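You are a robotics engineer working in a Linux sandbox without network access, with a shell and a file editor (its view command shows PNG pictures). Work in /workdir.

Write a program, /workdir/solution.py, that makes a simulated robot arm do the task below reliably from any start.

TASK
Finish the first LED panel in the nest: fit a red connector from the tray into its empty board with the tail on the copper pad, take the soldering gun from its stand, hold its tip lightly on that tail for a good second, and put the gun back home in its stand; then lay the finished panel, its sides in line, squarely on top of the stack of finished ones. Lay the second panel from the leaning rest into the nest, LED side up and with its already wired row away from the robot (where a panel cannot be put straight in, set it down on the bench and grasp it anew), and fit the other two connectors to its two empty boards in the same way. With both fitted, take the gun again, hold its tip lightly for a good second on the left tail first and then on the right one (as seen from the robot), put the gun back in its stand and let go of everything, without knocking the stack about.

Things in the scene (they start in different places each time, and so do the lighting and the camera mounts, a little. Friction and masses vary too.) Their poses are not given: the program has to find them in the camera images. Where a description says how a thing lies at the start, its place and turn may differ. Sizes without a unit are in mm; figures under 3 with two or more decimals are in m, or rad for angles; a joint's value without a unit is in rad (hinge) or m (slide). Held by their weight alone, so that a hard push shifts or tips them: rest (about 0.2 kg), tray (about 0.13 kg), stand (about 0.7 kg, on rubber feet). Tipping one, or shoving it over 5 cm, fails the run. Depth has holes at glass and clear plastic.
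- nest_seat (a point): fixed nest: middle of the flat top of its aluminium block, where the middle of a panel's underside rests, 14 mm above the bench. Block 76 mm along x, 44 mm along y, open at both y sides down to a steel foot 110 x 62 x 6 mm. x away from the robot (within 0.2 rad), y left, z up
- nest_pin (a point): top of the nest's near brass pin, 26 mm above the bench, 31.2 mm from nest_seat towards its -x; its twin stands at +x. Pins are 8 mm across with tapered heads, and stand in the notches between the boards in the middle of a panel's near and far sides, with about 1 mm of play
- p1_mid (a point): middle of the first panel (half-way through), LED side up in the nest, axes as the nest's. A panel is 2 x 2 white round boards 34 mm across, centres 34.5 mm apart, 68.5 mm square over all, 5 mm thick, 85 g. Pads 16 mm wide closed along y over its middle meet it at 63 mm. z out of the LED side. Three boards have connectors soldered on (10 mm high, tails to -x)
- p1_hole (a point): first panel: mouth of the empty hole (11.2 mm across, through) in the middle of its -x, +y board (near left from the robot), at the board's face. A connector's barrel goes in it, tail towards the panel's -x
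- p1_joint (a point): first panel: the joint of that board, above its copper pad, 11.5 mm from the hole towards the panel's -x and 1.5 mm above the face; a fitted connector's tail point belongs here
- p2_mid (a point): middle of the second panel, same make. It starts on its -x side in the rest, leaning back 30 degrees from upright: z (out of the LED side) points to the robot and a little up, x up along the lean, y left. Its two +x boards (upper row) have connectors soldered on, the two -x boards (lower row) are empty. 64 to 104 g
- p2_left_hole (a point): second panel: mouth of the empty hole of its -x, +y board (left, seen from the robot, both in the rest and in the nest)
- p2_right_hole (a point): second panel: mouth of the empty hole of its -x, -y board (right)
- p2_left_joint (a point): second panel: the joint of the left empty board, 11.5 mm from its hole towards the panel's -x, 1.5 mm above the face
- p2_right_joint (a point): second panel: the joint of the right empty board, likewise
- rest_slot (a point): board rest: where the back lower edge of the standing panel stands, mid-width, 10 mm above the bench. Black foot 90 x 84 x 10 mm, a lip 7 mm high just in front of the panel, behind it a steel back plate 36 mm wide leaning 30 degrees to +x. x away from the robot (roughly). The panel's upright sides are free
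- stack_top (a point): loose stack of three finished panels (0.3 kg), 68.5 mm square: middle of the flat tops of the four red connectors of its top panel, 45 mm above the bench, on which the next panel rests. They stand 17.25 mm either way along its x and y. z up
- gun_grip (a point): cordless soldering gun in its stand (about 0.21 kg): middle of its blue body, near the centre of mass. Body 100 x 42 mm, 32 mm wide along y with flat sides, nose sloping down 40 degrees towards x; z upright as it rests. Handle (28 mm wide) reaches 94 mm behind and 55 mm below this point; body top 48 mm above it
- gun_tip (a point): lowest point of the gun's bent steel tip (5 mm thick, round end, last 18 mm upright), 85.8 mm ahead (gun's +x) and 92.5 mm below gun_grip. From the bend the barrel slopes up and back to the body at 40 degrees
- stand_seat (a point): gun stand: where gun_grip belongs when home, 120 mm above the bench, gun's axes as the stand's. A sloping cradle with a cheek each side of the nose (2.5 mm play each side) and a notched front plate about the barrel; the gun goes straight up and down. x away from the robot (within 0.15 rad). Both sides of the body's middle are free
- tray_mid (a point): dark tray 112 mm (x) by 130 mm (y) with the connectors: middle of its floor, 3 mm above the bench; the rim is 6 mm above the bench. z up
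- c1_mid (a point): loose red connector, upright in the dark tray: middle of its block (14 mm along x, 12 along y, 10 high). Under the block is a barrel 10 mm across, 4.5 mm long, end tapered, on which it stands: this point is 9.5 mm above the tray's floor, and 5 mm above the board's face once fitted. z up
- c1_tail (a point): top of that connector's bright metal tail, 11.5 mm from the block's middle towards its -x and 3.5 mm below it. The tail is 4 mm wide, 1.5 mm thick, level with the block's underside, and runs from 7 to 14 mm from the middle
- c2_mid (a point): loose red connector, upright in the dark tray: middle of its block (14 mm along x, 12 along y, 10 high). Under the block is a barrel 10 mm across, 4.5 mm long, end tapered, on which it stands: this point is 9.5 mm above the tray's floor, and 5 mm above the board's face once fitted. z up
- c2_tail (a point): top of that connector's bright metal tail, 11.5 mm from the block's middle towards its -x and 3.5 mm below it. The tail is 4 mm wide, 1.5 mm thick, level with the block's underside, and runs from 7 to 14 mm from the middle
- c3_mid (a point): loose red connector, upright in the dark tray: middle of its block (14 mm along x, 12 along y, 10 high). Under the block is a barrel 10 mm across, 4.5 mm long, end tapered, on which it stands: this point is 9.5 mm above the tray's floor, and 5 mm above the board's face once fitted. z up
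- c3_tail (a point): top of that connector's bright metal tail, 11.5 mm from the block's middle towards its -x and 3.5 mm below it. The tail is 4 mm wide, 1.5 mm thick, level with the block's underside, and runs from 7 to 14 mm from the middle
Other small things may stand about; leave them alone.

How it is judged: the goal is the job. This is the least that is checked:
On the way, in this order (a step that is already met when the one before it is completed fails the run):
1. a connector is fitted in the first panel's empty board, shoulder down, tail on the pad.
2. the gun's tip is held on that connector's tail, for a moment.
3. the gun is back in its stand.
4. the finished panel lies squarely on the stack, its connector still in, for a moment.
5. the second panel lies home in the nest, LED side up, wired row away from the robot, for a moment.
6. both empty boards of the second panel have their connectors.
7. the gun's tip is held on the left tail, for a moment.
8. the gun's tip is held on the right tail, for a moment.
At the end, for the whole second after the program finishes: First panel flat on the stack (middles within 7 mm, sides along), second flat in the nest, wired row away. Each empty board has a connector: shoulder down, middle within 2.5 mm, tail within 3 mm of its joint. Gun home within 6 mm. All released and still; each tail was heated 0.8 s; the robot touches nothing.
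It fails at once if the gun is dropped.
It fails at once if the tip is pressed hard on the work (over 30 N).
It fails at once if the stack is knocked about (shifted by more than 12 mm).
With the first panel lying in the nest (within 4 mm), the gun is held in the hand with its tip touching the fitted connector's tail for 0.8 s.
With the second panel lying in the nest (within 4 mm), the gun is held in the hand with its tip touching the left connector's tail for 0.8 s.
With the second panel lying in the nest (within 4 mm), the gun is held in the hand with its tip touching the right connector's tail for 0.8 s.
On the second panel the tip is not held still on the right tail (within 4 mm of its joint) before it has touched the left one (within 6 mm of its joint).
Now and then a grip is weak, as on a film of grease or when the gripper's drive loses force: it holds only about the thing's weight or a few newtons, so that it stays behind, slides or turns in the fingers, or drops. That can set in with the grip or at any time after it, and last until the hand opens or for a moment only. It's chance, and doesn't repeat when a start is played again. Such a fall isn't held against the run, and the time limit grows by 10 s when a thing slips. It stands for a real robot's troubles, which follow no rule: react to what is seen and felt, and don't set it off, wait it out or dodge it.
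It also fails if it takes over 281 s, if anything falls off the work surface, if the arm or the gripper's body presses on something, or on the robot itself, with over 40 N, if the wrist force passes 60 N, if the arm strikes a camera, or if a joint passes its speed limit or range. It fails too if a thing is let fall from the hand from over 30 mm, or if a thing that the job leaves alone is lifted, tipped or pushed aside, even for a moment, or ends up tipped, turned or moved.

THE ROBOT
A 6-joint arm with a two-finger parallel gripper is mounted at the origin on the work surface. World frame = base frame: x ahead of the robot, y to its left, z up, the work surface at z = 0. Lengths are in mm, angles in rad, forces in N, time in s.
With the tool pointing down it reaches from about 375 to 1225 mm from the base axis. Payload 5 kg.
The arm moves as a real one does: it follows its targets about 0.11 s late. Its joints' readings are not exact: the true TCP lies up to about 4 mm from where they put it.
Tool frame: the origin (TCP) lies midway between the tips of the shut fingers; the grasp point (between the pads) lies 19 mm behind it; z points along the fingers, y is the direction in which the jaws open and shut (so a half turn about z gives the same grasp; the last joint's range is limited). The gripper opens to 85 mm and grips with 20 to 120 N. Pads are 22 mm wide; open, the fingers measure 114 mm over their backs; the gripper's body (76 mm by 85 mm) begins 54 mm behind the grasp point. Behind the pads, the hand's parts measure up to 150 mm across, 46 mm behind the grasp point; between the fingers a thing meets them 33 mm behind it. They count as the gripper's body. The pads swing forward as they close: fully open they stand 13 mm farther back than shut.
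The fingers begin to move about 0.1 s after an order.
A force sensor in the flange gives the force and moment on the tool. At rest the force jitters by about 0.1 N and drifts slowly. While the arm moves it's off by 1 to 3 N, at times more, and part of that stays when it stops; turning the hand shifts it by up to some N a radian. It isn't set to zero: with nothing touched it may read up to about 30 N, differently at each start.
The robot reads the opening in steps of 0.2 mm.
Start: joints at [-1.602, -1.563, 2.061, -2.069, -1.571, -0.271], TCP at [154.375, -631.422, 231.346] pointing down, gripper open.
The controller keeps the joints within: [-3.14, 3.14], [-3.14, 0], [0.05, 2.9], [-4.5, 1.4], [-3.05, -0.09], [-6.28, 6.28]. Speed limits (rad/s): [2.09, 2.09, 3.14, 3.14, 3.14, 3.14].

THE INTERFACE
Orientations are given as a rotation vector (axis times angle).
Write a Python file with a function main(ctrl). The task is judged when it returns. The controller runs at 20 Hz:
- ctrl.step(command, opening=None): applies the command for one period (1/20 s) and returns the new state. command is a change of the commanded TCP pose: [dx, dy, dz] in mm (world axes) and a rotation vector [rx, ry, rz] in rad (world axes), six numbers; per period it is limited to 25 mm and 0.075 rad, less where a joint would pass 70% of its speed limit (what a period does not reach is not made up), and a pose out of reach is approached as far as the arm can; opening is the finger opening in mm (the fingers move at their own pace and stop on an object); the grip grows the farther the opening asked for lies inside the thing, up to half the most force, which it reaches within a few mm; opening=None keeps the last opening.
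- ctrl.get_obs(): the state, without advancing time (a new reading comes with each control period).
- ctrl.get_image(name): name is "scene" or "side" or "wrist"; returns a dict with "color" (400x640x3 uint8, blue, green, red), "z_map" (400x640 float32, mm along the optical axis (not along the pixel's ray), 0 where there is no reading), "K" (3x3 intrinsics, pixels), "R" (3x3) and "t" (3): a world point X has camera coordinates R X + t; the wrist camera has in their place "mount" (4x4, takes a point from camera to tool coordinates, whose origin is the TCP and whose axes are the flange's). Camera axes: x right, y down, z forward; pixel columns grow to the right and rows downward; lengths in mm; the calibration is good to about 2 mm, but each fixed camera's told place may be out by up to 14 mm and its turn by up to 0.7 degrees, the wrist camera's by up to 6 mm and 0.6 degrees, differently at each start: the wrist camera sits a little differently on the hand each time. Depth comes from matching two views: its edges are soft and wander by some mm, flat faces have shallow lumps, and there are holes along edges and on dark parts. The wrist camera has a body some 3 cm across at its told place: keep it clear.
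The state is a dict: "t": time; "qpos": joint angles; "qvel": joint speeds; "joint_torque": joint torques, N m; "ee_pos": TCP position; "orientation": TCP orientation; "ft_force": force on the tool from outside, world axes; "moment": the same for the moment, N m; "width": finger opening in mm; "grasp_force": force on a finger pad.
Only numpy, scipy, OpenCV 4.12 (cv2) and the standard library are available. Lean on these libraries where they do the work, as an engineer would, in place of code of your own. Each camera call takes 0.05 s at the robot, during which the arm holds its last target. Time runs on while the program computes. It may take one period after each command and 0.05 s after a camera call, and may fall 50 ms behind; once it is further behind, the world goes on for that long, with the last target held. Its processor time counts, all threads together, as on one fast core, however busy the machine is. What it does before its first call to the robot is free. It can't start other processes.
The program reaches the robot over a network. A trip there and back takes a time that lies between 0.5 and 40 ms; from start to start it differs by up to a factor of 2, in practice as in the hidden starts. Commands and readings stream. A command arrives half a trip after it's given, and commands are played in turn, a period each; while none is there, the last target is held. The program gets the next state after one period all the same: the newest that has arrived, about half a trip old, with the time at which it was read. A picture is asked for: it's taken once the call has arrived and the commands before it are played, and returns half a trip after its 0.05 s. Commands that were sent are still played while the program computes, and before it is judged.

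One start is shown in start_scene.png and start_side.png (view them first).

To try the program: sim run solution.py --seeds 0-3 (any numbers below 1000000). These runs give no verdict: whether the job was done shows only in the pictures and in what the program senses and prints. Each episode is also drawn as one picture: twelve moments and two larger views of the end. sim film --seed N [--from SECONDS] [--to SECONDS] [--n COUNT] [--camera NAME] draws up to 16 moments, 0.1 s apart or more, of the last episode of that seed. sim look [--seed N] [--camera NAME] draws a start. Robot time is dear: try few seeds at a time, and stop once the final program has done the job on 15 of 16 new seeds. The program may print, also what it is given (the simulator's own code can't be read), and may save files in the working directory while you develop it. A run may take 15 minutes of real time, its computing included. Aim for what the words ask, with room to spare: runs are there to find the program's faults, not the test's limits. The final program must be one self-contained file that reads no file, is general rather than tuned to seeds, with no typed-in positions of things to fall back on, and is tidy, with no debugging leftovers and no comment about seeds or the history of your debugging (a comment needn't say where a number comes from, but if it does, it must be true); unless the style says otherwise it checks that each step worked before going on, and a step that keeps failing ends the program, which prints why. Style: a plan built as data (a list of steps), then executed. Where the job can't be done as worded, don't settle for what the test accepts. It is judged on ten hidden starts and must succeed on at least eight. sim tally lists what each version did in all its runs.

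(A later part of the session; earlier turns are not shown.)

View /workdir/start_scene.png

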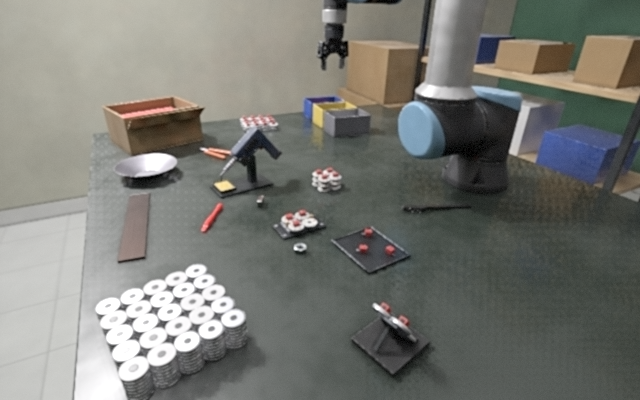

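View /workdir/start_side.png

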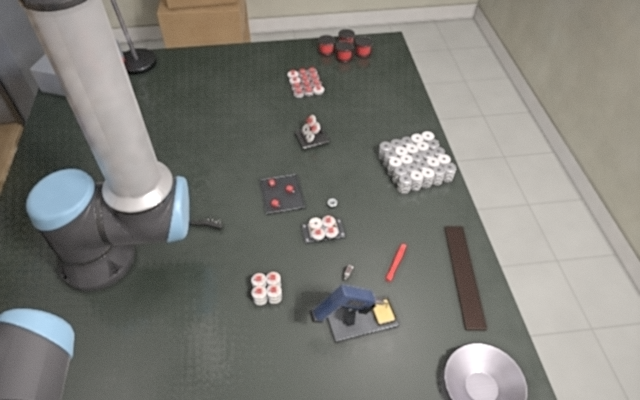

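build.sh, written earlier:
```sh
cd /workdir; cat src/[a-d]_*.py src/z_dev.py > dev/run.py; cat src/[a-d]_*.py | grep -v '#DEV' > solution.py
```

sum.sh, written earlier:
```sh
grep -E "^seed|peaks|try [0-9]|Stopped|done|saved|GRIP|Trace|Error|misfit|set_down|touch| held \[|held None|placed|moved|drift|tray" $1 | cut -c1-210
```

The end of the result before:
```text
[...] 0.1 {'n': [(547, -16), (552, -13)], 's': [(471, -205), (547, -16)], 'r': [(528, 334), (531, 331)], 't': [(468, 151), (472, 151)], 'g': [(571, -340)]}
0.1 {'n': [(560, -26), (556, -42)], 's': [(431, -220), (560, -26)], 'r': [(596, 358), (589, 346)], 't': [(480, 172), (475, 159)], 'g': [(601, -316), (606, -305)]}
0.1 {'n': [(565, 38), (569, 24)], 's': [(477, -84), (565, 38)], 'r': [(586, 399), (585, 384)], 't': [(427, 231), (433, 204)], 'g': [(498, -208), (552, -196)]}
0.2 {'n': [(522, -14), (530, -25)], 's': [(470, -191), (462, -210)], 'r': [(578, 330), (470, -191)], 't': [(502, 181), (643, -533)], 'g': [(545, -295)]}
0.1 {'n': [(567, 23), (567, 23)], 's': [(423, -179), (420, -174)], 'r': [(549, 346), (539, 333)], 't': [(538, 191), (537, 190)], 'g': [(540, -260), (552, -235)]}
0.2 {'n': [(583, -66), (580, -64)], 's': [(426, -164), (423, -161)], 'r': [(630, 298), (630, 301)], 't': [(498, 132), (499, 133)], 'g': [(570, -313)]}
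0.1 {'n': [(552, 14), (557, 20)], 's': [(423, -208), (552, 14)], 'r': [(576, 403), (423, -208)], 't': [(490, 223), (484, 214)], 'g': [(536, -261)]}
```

```bash
cd /workdir && sh build.sh && wc -l solution.py && cat dev/sum.sh && sim tally; cat src/d_job.py
```

```bash
cd /workdir && cat src/a_head.py src/c_arm.py
```

```bash
cd /workdir && cat src/b_vision.py
```

```text
1351 solution.py
grep -E "^seed|peaks|try [0-9]|Stopped|done|saved|GRIP|Trace|Error|misfit|set_down|touch| held \[|held None|placed|moved|drift|tray" $1 | cut -c1-210
versions 1-5: 20 runs
version 6, dev/run.py: 1 runs, on seeds 0; peak wrist force 40 N, highest fall 0 mm, largest shift of a thing to be left alone 0 mm
version 7, dev/run.py: 2 runs, on seeds 0-1; peak wrist force 10 N, highest fall 1 mm, largest shift of a thing to be left alone 1 mm
version 8, dev/run.py: 4 runs, on seeds 1-4; peak wrist force 15 N, highest fall 1 mm, largest shift of a thing to be left alone 1 mm
version 9, dev/run.py: 4 runs, on seeds 5,7,11,13; peak wrist force 15 N, highest fall 1 mm, largest shift of a thing to be left alone 1 mm
version 10, dev/injA.py: 1 runs, on seeds 6; peak wrist force 18 N, highest fall 6 mm, largest shift of a thing to be left alone 0 mm
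version 11, dev/injB.py: 1 runs, on seeds 13; peak wrist force 11 N, highest fall 4 mm, largest shift of a thing to be left alone 0 mm
version 12, dev/injB.py: 1 runs, on seeds 13; peak wrist force 48 N, highest fall 7 mm, largest shift of a thing to be left alone 3 mm
version 13, dev/injA.py: 1 runs, on seeds 6; peak wrist force 18 N, highest fall 7 mm, largest shift of a thing to be left alone 0 mm
version 14, dev/injA.py: 1 runs, on seeds 6; peak wrist force 13 N, highest fall 7 mm, largest shift of a thing to be left alone 0 mm
version 15, dev/injB.py: 1 runs, on seeds 13; peak wrist force 10 N, highest fall 7 mm, largest shift of a thing to be left alone 0 mm
version 16, dev/injB.py: 1 runs, on seeds 12; peak wrist force 4 N, highest fall 4 mm, largest shift of a thing to be left alone 0 mm
version 17, dev/injA.py: 1 runs, on seeds 6; peak wrist force 10 N, highest fall 6 mm, largest shift of a thing to be left alone 0 mm
The program as it stands hasn't run.

# ---------------------------------------------------------------- the job

def P(T): return None if T is None else np.round(np.r_[T[:3,3],np.degrees(rotvec_of(T))],1).tolist()  #DEV
# (gap, turn, lean, aside) of the hand, see Job.viewpoint.
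CALIBRATION_VIEWS = ((110, -1.5, 0, -70), (45, -1.5, 0, 60), (50, 0, 0.5, 0), (45, 1.5, 0, 50),
                     (45, 1.5, 0, -50), (45, 0, -0.3, 0), (35, 0, 0, 0))
WORK_RADIUS = 560.0                     # look-alikes farther from the nest are ignored
STANDING_IN_TRAY = 12.5                 # a connector's middle above the bench
CONNECTOR_GRASP = shift(z=-1.8) @ DOWN  # the tool in the thing's frame
GUN_GRASP = shift(z=1) @ DOWN
PANEL_GRASP = DOWN @ shift(z=setback(PANEL_WIDTH) + 8.5)
MOST_LEAN = 0.65                        # of the hand, to keep the wrist from the robot's base
GUN_LIFT = 85.0
HEAT_FORCE = 2.2
HEAT_TIME = 1.4


def require(found, complaint):
    """Pass on a result; fail the step if it is None or False."""
    if found is None or not np.any(found):
        raise StepFailed(complaint)
    return found


def within(a, b, distance, angle):
    return bool(np.all(np.less(difference(a, b), (distance, angle))))


def seat(panel, board):
    """Pose of a connector that is fitted in one of a panel's boards."""
    return panel @ shift(*board, FACE + BLOCK.half[2])


class Job:
    """The skills that the plan is made of, and what they have learnt about the scene."""

    def __init__(self, ctrl):
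        self.ctrl = ctrl
        self.arm = Arm(ctrl)
        self.mount = np.asarray(ctrl.get_image("wrist")["mount"], float)
        self.depth_scale = 1.0
        self.places = {}        # rough places by name, the best candidate first
        self.nest = None        # pose of a panel that lies home in the nest
        self.stack = None       # pose of the stack's top panel
        self.stand = None       # pose of the gun when home
        self.panel = None       # where the panel in work was last seen
        self.boards = (LEFT,)   # its boards that need a connector
        self.fitted = {}        # poses of its well fitted connectors, by board
        self.astray = []        # (view, mask, surface) of other connectors that lie on it
        self.lost = []          # places where a handled connector may lie
        self.spare = None       # middle of the first connector taken: a free spot in the tray
        self.sidestep = 0.0     # shifts all viewpoints, so that a new try sees things anew
        self.held = None        # pose in the tool frame of what the hand holds
        self.put_back = None    # the way to be rid of that
        self.tip = None         # the held gun's tip in the tool frame

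    def log(self, *a): print("%6.1f" % self.arm.state["t"], "[%.1f %.0fN]" % (self.arm.state["width"], self.arm.state["grasp_force"]), *a)  #DEV
    @property
    def bench(self):
        """Height of the bench as the arm's readings have it."""
        return self.nest[2, 3] - FACE - NEST_HEIGHT

    # Getting about and looking

    def travel(self, goal, hang=0.0, **options):
        """Go up, across and down to a pose, over what is in the way; a load hangs `hang` lower."""
        require(self.stand is None or gun_clearance(goal, self.stand) > 0, "the gun is in the way")
        start = self.arm.target
        turn = rotvec_of(inv(start) @ goal)
        way = [pose(s * (goal[:3, 3] - start[:3, 3])) @ start @ pose(rotvec=s * turn)
               for s in np.linspace(0, 1, 12)]
        height = max(start[2, 3], goal[2, 3])
        if np.linalg.norm(goal[:2, 3] - start[:2, 3]) > 40:
            for name, radius, top in (("stack", 110, 60), ("rest", 120, 75), ("nest", 110, 29)):
                if any(np.linalg.norm(p[:2, 3] - self.places[name][0][:2]) < radius for p in way):
                    height = max(height, top + hang + 12)
        while self.stand is not None and any(gun_clearance(at_height(p, height), self.stand) < 12
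                                             for p in way):
            height += 10
        self.arm.rise(height, **options)
        self.arm.move(at_height(goal, height), **options)
        if height > goal[2, 3]:
            self.arm.move(goal, **options)

    def look(self):
        self.arm.settle()
        return View(self.ctrl.get_image("wrist"), self.arm.tool @ self.mount, self.depth_scale)

    def viewpoint(self, point, gap, turn=0.0, lean=0.0, aside=0.0):
        """Tool pose that has a point `gap` beyond the TCP and in the camera's full view."""
        x, y, z = self.mount[:3, 3]
        return (pose(point) @ yaw(turn) @ pitch(lean) @ DOWN
                @ shift(0.2 * (gap - z) - x, aside + self.sidestep - y, -gap))

    def look_at(self, point, gap, turn=0.0, lean=0.0, aside=0.0):
        """Picture of a point; the hand turns away or keeps higher if the gun is in its way."""
        for extra, angle in itertools.product(range(0, 200, 25), (turn, 0, -1.4, 1.4)):
            goal = self.viewpoint(point, gap + extra, angle, lean, aside)
            if self.stand is None or gun_clearance(goal, self.stand) > 15:
                break
        if not within(self.arm.target, goal, 10, 0.25):
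            self.travel(goal)
        return self.look()

    def confirm(self, name, find):
        """Try a thing's candidate places until `find` sees it there; return what it found."""
        for _ in range(len(self.places[name])):
            found = find(self.places[name][0])
            if found is not None:
                del self.places[name][1:]
                return found
            self.places[name].append(self.places[name].pop(0))
        raise StepFailed(f"nothing right is seen where the {name} seemed to be")

    def set_down(self, goal, clear, beyond=1.2):
        """Lower the load until the tool is at `goal`; if it catches, try a little aside."""
        for x, y in ((0, 0), (0.8, 0), (-0.8, 0), (0, 0.8), (0, -0.8)):
            self.arm.move(shift(x, y, clear) @ goal, 60, 8)
            touched = self.arm.touch_down(goal[2, 3], beyond)
            self.log("set_down", touched, round(self.arm.target[2, 3] - goal[2, 3], 2))  #DEV
            if not touched or self.arm.target[2, 3] < goal[2, 3] + 1.8:
                return True
        return False

    def release(self, opening, back):
        """Open the fingers and draw them back along their length."""
        self.arm.set_opening(opening, 40)
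        self.held = self.put_back = None
        self.arm.move(self.arm.target @ shift(z=-back), 150)

    def empty_hand(self):
        """After a failure: put back what is in the hand."""
        if self.put_back and self.arm.holding:
            self.put_back()
        self.held = self.put_back = None

    # Finding the things

    def survey(self):
        found = defaultdict(list)
        for camera, handicap in (("side", 0), ("scene", 8)):    # the scene camera looks flatter
            image = self.ctrl.get_image(camera)
            to_camera = pose(image["t"])
            to_camera[:3, :3] = image["R"]
            for name, candidates in survey(View(image, inv(to_camera))).items():
                found[name] += [(misfit + handicap, *place) for misfit, place in candidates]
        require(bool(found["nest"]), "the nest is not seen")
        nest = np.array(min(found["nest"])[1:])
        for name, candidates in found.items():
            places = [np.array(candidate[1:]) for candidate in sorted(candidates)]
            self.places[name] = [p for p in places if np.linalg.norm(p - nest) < WORK_RADIUS][:3]
            require(bool(self.places[name]), f"the {name} is not seen")

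    def locate_gun(self):
        def resting_gun(place):
            return find_gun(self.look_at(place + (45, 0, 0), 70), place)

        self.stand = self.confirm("gun", resting_gun)
        self.log("gun", P(self.stand))  #DEV

    def calibrate(self):
        def nested_panel(place):
            panel = find_panel(self.look_at(place, *CALIBRATION_VIEWS[0]), place, 80)
            in_nest = panel is not None and abs(panel[2, 3] - NEST_HEIGHT - FACE) < 12
            return panel if in_nest else None

        place = self.confirm("nest", nested_panel)[:3, 3]
        sightings = []
        for index, station in enumerate(CALIBRATION_VIEWS):
            view = self.look_at(place, *station) if index else self.look()
            match = match_leds(view, place, 65)
            if match is not None and np.linalg.norm(match[0][:3, 3] - place) < 25:
                sightings.append((self.arm.tool, view, match))
        require(len(sightings) >= len(CALIBRATION_VIEWS) - 1, "the LEDs show in too few views")
        self.mount, scale = calibrate(self.mount, sightings)
        self.depth_scale *= scale
        self.nest = self.panel = levelled(require(find_panel(self.look(), place), "panel not seen"))
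        self.log("mount", P(self.mount), round(scale,4), [len(s[2][1]) for s in sightings], P(self.nest))  #DEV

    def locate_stack(self):
        def top_panel(place):
            panel = find_panel(self.look_at(place, 80), place, 80, self.panel)
            return panel if panel is not None and tilt(panel) < 0.1 else None

        self.stack = levelled(self.confirm("stack", top_panel))
        self.log("stack", P(self.stack))  #DEV

    def locate_second_panel(self):
        def leaning_panel(place):
            panel = find_panel(self.look_at(place - (0, 0, 10), 65, 0, -0.5), place, 90)
            return panel if panel is not None and tilt(panel) > 0.5 else None

        self.panel = self.confirm("rest", leaning_panel)
        self.boards = (LEFT, RIGHT)
        self.log("rest", P(self.panel))  #DEV

    def inspect(self):
        """Look closely at the panel in work; note its pose and its well fitted connectors."""
        gap, lean = (60, -0.5) if self.panel[2, 0] > 0.5 else (35, 0)
        view = self.look_at(self.panel[:3, 3], gap, heading(self.panel), lean)
        panel = find_panel(view, self.panel[:3, 3], 65, self.stack)
        self.log("panel", P(panel))  #DEV
        self.fitted, self.astray = {}, []
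        if panel is None:
            return False
        self.panel = levelled(panel) if tilt(panel) < 0.03 else panel
        for mask, surface in red_blobs(view):
            place = apply(inv(self.panel), np.median(surface, axis=0))
            if np.abs(place[:2]).max() > 40 or not 0 < place[2] < 30:
                continue
            board = min(BOARDS, key=lambda b: np.linalg.norm(place[:2] - b))
            ideal = seat(self.panel, board)
            if board not in self.boards and np.linalg.norm(place[:2] - board) < 7:
                continue
            connector, misfit = find_connector(view, mask, surface, ideal)
            self.log("  fitted", board, P(inv(ideal) @ connector), round(misfit, 2))  #DEV
            if within(connector, ideal, 1.6, 0.13):
                self.fitted[board] = connector
            else:
                self.astray.append((view, mask, surface))
        return True

    # Connectors

    def loose_connector(self, place, radius=90, handled=False):
        """Of the connectors on the tray, the bench or the bare nest, the nearest to a place."""
        view = self.look_at(place, 85, lean=-0.2)
        patches = [(np.median(surface, axis=0), mask, surface) for mask, surface in red_blobs(view)]
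        for middle, mask, surface in sorted(patches, key=lambda p: np.linalg.norm(p[0] - place)):
            on_panel = any(np.abs(apply(inv(panel), middle)[:2]).max() < 34
                           for panel in (self.panel, self.stack) if panel is not None)
            if on_panel or middle[2] > self.bench + 35 or np.linalg.norm(middle - place) > radius:
                continue
            connector, misfit = find_connector(view, mask, surface)
            self.log("tray", P(connector), round(misfit, 2), round(tail_evidence(view, connector) - tail_evidence(view, connector @ yaw(np.pi)), 1))  #DEV
            off_tray = abs(connector[2, 3] - self.bench - STANDING_IN_TRAY) > 2
            if self.spare is None and off_tray:     # nothing was handled yet: not one of ours
                continue
            if handled or (self.spare is not None and (off_tray or misfit > 0.6)):
                connector, misfit = find_stray_connector(view, mask, surface)
            if misfit < WORST_MISFIT:
                return connector
        return None

    def choose_connector(self, from_tray):
        """One that lies wrongly on the panel, else one that was lost, else one from the tray."""
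        if self.astray and self.spare is not None:
            connector, misfit = find_stray_connector(*self.astray[0])
            require(misfit < WORST_MISFIT, "something red on the panel cannot be made out")
            return connector
        while self.lost:
            connector = self.loose_connector(self.lost[-1], 120, handled=True)
            if connector is not None:
                return connector
            self.lost.pop()
        require(from_tray, "the connector that was fitted is not seen anywhere")
        return self.confirm("tray", self.loose_connector)

    def shift_connector(self, grasp, drop):
        """Pinch a connector with the tool at `grasp`, and let it go with the tool at `drop`."""
< truncated lines 278-307 >
...            # on its head
                frame = pose(connector[:3, 3], (0, 0, np.arctan(np.tan(heading(connector)))))
            if top[2] < 0.8 and within(frame, spot, 12, 0.5):
                self.log("tumble")  #DEV
                grasp = frame @ slanted @ shift(-3.2) @ yaw(np.pi)
                grasp = shift(z=floor + 1.5 - lowest_fingertip(grasp, 12)) @ grasp
                self.shift_connector(grasp, spot @ slanted @ shift(3.2))
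            else:
                self.log("relocate")  #DEV
                # One that lies on a side is pinched between top and barrel, clear of its tail.
                across = yaw(np.pi / 2 if abs(top[2]) < 0.8 else 0) @ CONNECTOR_GRASP
                lower = 3 if top[2] < 0.8 else 0
                self.shift_connector(frame @ across, spot @ shift(z=-lower) @ across)
            connector = require(self.loose_connector(self.spare, 25, handled=True),
                                "the connector rolled away")
            if tilt(connector) < TOPPLED:
                return connector
        raise StepFailed("the connector does not stand up")

    def take_connector(self, connector):
        self.arm.tick(opening=24)
        for _ in range(3):
            self.travel(shift(z=25) @ connector @ CONNECTOR_GRASP)
            closer = require(connector_near(self.look(), connector), "the connector is not seen")
            self.log("close", P(inv(connector) @ closer))  #DEV
            if within(closer, connector, 3, 0.3):
                break
            connector = closer
        else:
            raise StepFailed("the views of the connector disagree")
        if self.spare is None:
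            self.spare = closer[:3, 3]
        self.arm.move(closer @ CONNECTOR_GRASP, 60, 8)
        self.held = inv(CONNECTOR_GRASP)
        self.put_back = lambda: self.place_connector(closer, insist=False)
        self.arm.grip(2 * BLOCK.half[1])
        self.arm.rise(closer[2, 3] + 20, speed=100)
        self.require_connector_held()

    def require_connector_held(self):
        if not self.arm.holding:
            self.lost.append(np.r_[self.arm.last_grip[:2, 3], 10])
            raise StepFailed("the connector has slipped out of the fingers")

    def place_connector(self, goal, insist=True):
        """Carry the held connector to a pose, allowing for how it now sits between the pads."""
        self.travel(shift(z=20) @ goal @ inv(self.held), 8, speed=250)
        view = self.look()
        self.require_connector_held()
        expected = self.arm.tool @ self.held
        seen = find_held_connector(view, expected)
        self.log("held", None if seen is None else P(inv(expected) @ seen))  #DEV
        askew = seen is not None and not within(seen, expected, 12, 0.4)
        require(not (askew and insist), "the connector sits askew in the fingers")
        slipped = seen is not None and not askew and not within(seen, expected, 1.6, 0.14)
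        tool = goal @ inv(seen if slipped else expected) @ self.arm.tool
        floor = goal[2, 3] - BLOCK.half[2] + 1.5
        tool = shift(z=max(0, floor - lowest_fingertip(tool, 12))) @ tool
        landed = self.set_down(tool, BARREL_LENGTH + 2)
        require(landed or not insist, "the connector does not go into the hole")
        self.arm.tick(shift(z=0.3) @ self.arm.target)
        self.release(19, 22)
        self.lost.append(goal[:3, 3])

    def fit_connector(self, board, from_tray=True):
        """Make sure that a board of the panel in work has a well fitted connector."""
        require(self.inspect(), "the panel is not seen")
        if board not in self.fitted:
            connector = self.choose_connector(from_tray)
            if tilt(connector) > TOPPLED:
                connector = self.stand_up(connector)
            self.take_connector(connector)
            self.place_connector(seat(self.panel, board))
            self.inspect()
        require(board in self.fitted, "the connector does not sit right in its board")
        self.lost.clear()

    # Panels

    def find_panel_again(self):
        """Look for a lost panel about the place where the fingers last felt it."""
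        place = np.r_[self.arm.last_grip[:2, 3], 30]
        for raised, lean in ((0, 0), (30, -0.5)):
            view = self.look_at(place + (0, 0, raised), 155, 0, lean)
            panel = find_panel(view, place, 170, self.stack)
            if panel is not None:
                self.panel = panel
                self.lost.append(panel[:3, 3])      # its loose connector may have jumped out
                return self.inspect()
        return False

    def take_panel(self):
        """Grip the panel across its sides, as square on as the bench allows."""
        slope = np.arcsin(self.panel[2, 0])
        lean = np.sign(slope) * max(0, abs(slope) - MOST_LEAN)
        grasp = self.panel @ pitch(lean) @ PANEL_GRASP
        too_low = max(0, self.bench + 1.6 - lowest_fingertip(grasp, PANEL_WIDTH))
        grasp = grasp @ shift(z=too_low / grasp[2, 2])
        self.arm.tick(opening=78)
        self.travel(grasp @ shift(z=-35))
        self.arm.move(grasp, 60, 8)
        self.held = inv(grasp) @ self.panel
        source = self.panel
        self.put_back = lambda: self.place_panel(source)
        self.arm.grip(PANEL_WIDTH, 5 if too_low > 4 else 8)     # gripped hard, the tips splay
        self.arm.rise(grasp[2, 3] + 22, speed=50)

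    def place_panel(self, goal):
        """Carry the held panel to a pose, allowing for how it now sits between the pads."""
        for _ in range(3):
            require(self.arm.holding, "the panel is no longer in the hand")
            hang = 18 * np.sin(tilt(self.arm.target @ self.held))
            self.travel(shift(z=22) @ goal @ inv(self.held), hang, speed=200)
            view = self.look()
            expected = self.arm.tool @ self.held
            seen = find_panel(view, expected[:3, 3], 50, self.stack)
            self.log("held", None if seen is None else P(inv(expected) @ seen))  #DEV
            require(self.arm.holding, "the panel is no longer in the hand")
            if seen is None or not within(seen, expected, 20, 1.0):
                break
            self.held = inv(self.arm.tool) @ seen
            if within(seen, expected, 3, 0.06):
                break
        self.set_down(goal @ inv(self.held), 14 if goal is self.nest else 4, 2)
        self.panel = goal
        self.release(76, 32)

    def move_panel(self, goal):
        require(self.inspect() or self.find_panel_again(), "the panel is not seen LED side up")
        if not within(self.panel, goal, 2.5, 0.06):
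            self.take_panel()
            self.place_panel(goal)
            require(self.inspect(), "the panel is not seen where it was laid")
            self.log("placed", P(inv(goal) @ self.panel))  #DEV
        require(within(self.panel, goal, 2.5, 0.06), "the panel does not lie where it belongs")

    def stack_panel(self):
        """Lay the panel on the stack: the same way round, unless the gun leaves no room."""
        def room(goal):
            return min(gun_clearance(goal @ PANEL_GRASP, self.stand), 8)

        top = self.stack @ shift(z=2 * FACE + 2 * BLOCK.half[2])
        goals = [top @ yaw(quarters * np.pi / 2) for quarters in (0, 1, -1, 2)]
        self.log("clearance", [round(gun_clearance(g @ PANEL_GRASP, self.stand)) for g in goals])  #DEV
        self.move_panel(max((goal for goal in goals if abs(heading(goal)) < 2.2), key=room))

    def nest_panel(self):
        self.move_panel(self.nest)

    # The gun

    def held_gun(self, view):
        """The gun's pose in the tool frame, as it now shows."""
        require(self.arm.holding, "the gun is no longer in the hand")
        seen = find_held_gun(view, self.arm.tool @ self.held)
        self.log("held gun", None if seen is None else P(inv(self.arm.tool @ self.held) @ seen))  #DEV
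        return self.held if seen is None else inv(self.arm.tool) @ seen

    def look_at_stand(self):
        self.arm.tick(opening=56)
        above = levelled(self.stand) @ shift(0, self.sidestep / 3, GUN_TOP + 32) @ DOWN
        if not within(self.arm.target, above, 8, 0.1):
            self.travel(above)
        return require(find_gun(self.look(), self.stand[:3, 3]), "the gun is not seen in its stand")

    def locate_stand(self):
        self.stand = self.look_at_stand()

    def take_gun(self):
        gun = self.look_at_stand()
        grasp = (levelled(gun) if tilt(gun) < 0.06 else gun) @ GUN_GRASP
        self.arm.move(grasp @ shift(z=-GUN_TOP))
        self.arm.move(grasp, 80, 8)
        self.held, self.put_back = inv(GUN_GRASP), self.return_gun
        self.arm.grip(2 * GUN_BODY.half[1])
        self.arm.rise(grasp[2, 3] + 10, speed=30)
        held = self.held_gun(self.look())
        require(within(held, self.held, 2, 0.04), "the gun slips in the fingers")
        require(self.arm.state["grasp_force"] > 40, "the grip on the gun is weak")
        self.arm.rise(self.stand[2, 3] + GUN_LIFT, speed=120)
        view = self.look()
        self.held = self.held_gun(view)
        require(within(held, self.held, 2, 0.03), "the gun slips in the fingers")
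        tip = apply(self.arm.tool @ self.held, GUN_TIP)
        pixel = find_tip(view, self.arm.tool @ self.held)
        if pixel is not None:
            tip = view.unproject(pixel, view.depth_of(tip))
        self.tip = apply(inv(self.arm.tool), tip)
        self.log("tip", pixel, self.tip, apply(self.held, GUN_TIP))  #DEV

    def require_steady_tip(self, view):
        moved = apply(self.held_gun(view), GUN_TIP) - apply(self.held, GUN_TIP)
        self.log("moved", moved)  #DEV
        require(np.abs(moved).max() < 2, "the gun has slipped in the fingers")

    def heat_tail(self, board):
        if self.held is None:
            self.fit_connector(board, from_tray=False)
            self.take_gun()
        connector = self.fitted[board]
        joint = np.r_[apply(connector, TAIL)[:2], apply(seat(self.panel, board), TAIL)[2]]
        # The handle hangs as low as the stack's top, so it is swung away from it.
        swing = 0.2 * np.sign(apply(inv(self.panel), self.places["stack"][0])[1])
        goal = pose(joint) @ yaw(heading(self.panel) + swing) @ DOWN @ pose(-self.tip)
        self.travel(goal @ shift(-4, 0, -16), speed=220)
        view = self.look()
        self.require_steady_tip(view)
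        # Seen from here, beside the tip, the connector's place is free of the arm's errors.
        seen = connector_near(view, connector)
        self.log("drift", None if seen is None else P(inv(connector) @ seen))  #DEV
        if seen is not None and difference(seen, connector)[0] < 2.5:
            goal = shift(*(seen - connector)[:2, 3]) @ goal
        self.arm.move(shift(z=4) @ goal, 40, 6)
        free = self.arm.steady_force()
        touched = self.arm.touch_down(goal[2, 3], 2.5, HEAT_FORCE / 2)
        self.log("touch", touched, round(self.arm.target[2, 3] - goal[2, 3], 2))  #DEV
        heated = (touched and -0.8 < self.arm.target[2, 3] - goal[2, 3] < 2.5
                  and self.arm.press(HEAT_FORCE, HEAT_TIME, free))
        self.log("heated", heated, round(self.arm.target[2, 3] - goal[2, 3], 2), self.arm.force - free); self.ctrl.get_image("wrist")  #DEV
        self.arm.rise(goal[2, 3] + 16, speed=60)
        require(heated, "the tip did not rest on the tail")
        self.require_steady_tip(self.look())

    def return_gun(self):
        if self.held is None:
            if within(self.look_at_stand(), self.stand, 3.5, 0.08):
                return
            self.take_gun()
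        home = levelled(self.stand) @ shift(-0.7, 0, 0.6)   # up the cradle, off its front plate
        if np.linalg.norm((self.arm.tool @ self.held - home)[:2, 3]) > 15:
            self.arm.rise(home[2, 3] + GUN_LIFT + 10, speed=120)
            self.held = self.held_gun(self.look())
            self.arm.move(shift(z=GUN_LIFT + 10) @ home @ inv(self.held), 220)
        # Come down in stages, each time allowing for how the gun now sits between the pads.
        for height in (45, 8):
            self.held = self.held_gun(self.look())
            above = (self.arm.tool @ self.held - home)[2, 3]
            if above > height:
                self.arm.move(shift(z=height) @ home @ inv(self.held), 40 + height, 8)
        self.set_down(home @ inv(self.held), min(above, 6), 2.5)
        self.release(56, GUN_TOP + 30)
        require(within(self.look_at_stand(), self.stand, 3.5, 0.08), "the gun is not home")

    def check_second_panel(self):
        for board in self.boards:
            self.fit_connector(board, from_tray=False)
        require(within(self.panel, self.nest, 3, 0.1), "the panel has left the nest")


# ---------------------------------------------------------------- the plan

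Step = namedtuple("Step", "name skill arguments", defaults=((),))
SIDESTEPS = (0, 0, -35, 35, 0)          # one for each try of a step

PLAN = [
    Step("survey the bench", Job.survey),
    Step("find the gun", Job.locate_gun),
    Step("calibrate the wrist camera on the first panel", Job.calibrate),
    Step("fit the first panel's connector", Job.fit_connector, (LEFT,)),
    Step("note the gun's home", Job.locate_stand),
    Step("take the gun", Job.take_gun),
    Step("heat the first panel's tail", Job.heat_tail, (LEFT,)),
    Step("put the gun back", Job.return_gun),
    Step("find the stack", Job.locate_stack),
    Step("lay the first panel on the stack", Job.stack_panel),
    Step("keep its connector in", Job.fit_connector, (LEFT, False)),
    Step("find the second panel", Job.locate_second_panel),
    Step("lay the second panel in the nest", Job.nest_panel),
    Step("fit the left connector", Job.fit_connector, (LEFT,)),
    Step("fit the right connector", Job.fit_connector, (RIGHT,)),
    Step("take the gun again", Job.take_gun),
    Step("heat the left tail", Job.heat_tail, (LEFT,)),
    Step("heat the right tail", Job.heat_tail, (RIGHT,)),
    Step("put the gun back again", Job.return_gun),
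    Step("check the second panel", Job.check_second_panel),
]


def execute(job, step):
    """Carry out a step, starting afresh with an empty hand after each failure."""
    for attempt, sidestep in enumerate(SIDESTEPS, 1):
        job.sidestep = sidestep
        try:
            if attempt > 1:
                job.empty_hand()
            step.skill(job, *step.arguments)
            print(f"{job.arm.state['t']:.1f} s: {step.name}: done")
            return True
        except StepFailed as reason:
            print(f"{job.arm.state['t']:.1f} s: {step.name}, try {attempt}: {reason}")
    return False


def main(ctrl):
    cv2.setNumThreads(1)
    job = Job(ctrl)
    for step in PLAN:
        if not execute(job, step):
            print(f"Stopped: could not {step.name}.")
            with suppress(StepFailed):
                job.empty_hand()
            return
    print(f"Job done after {job.arm.state['t']:.1f} s.")
```

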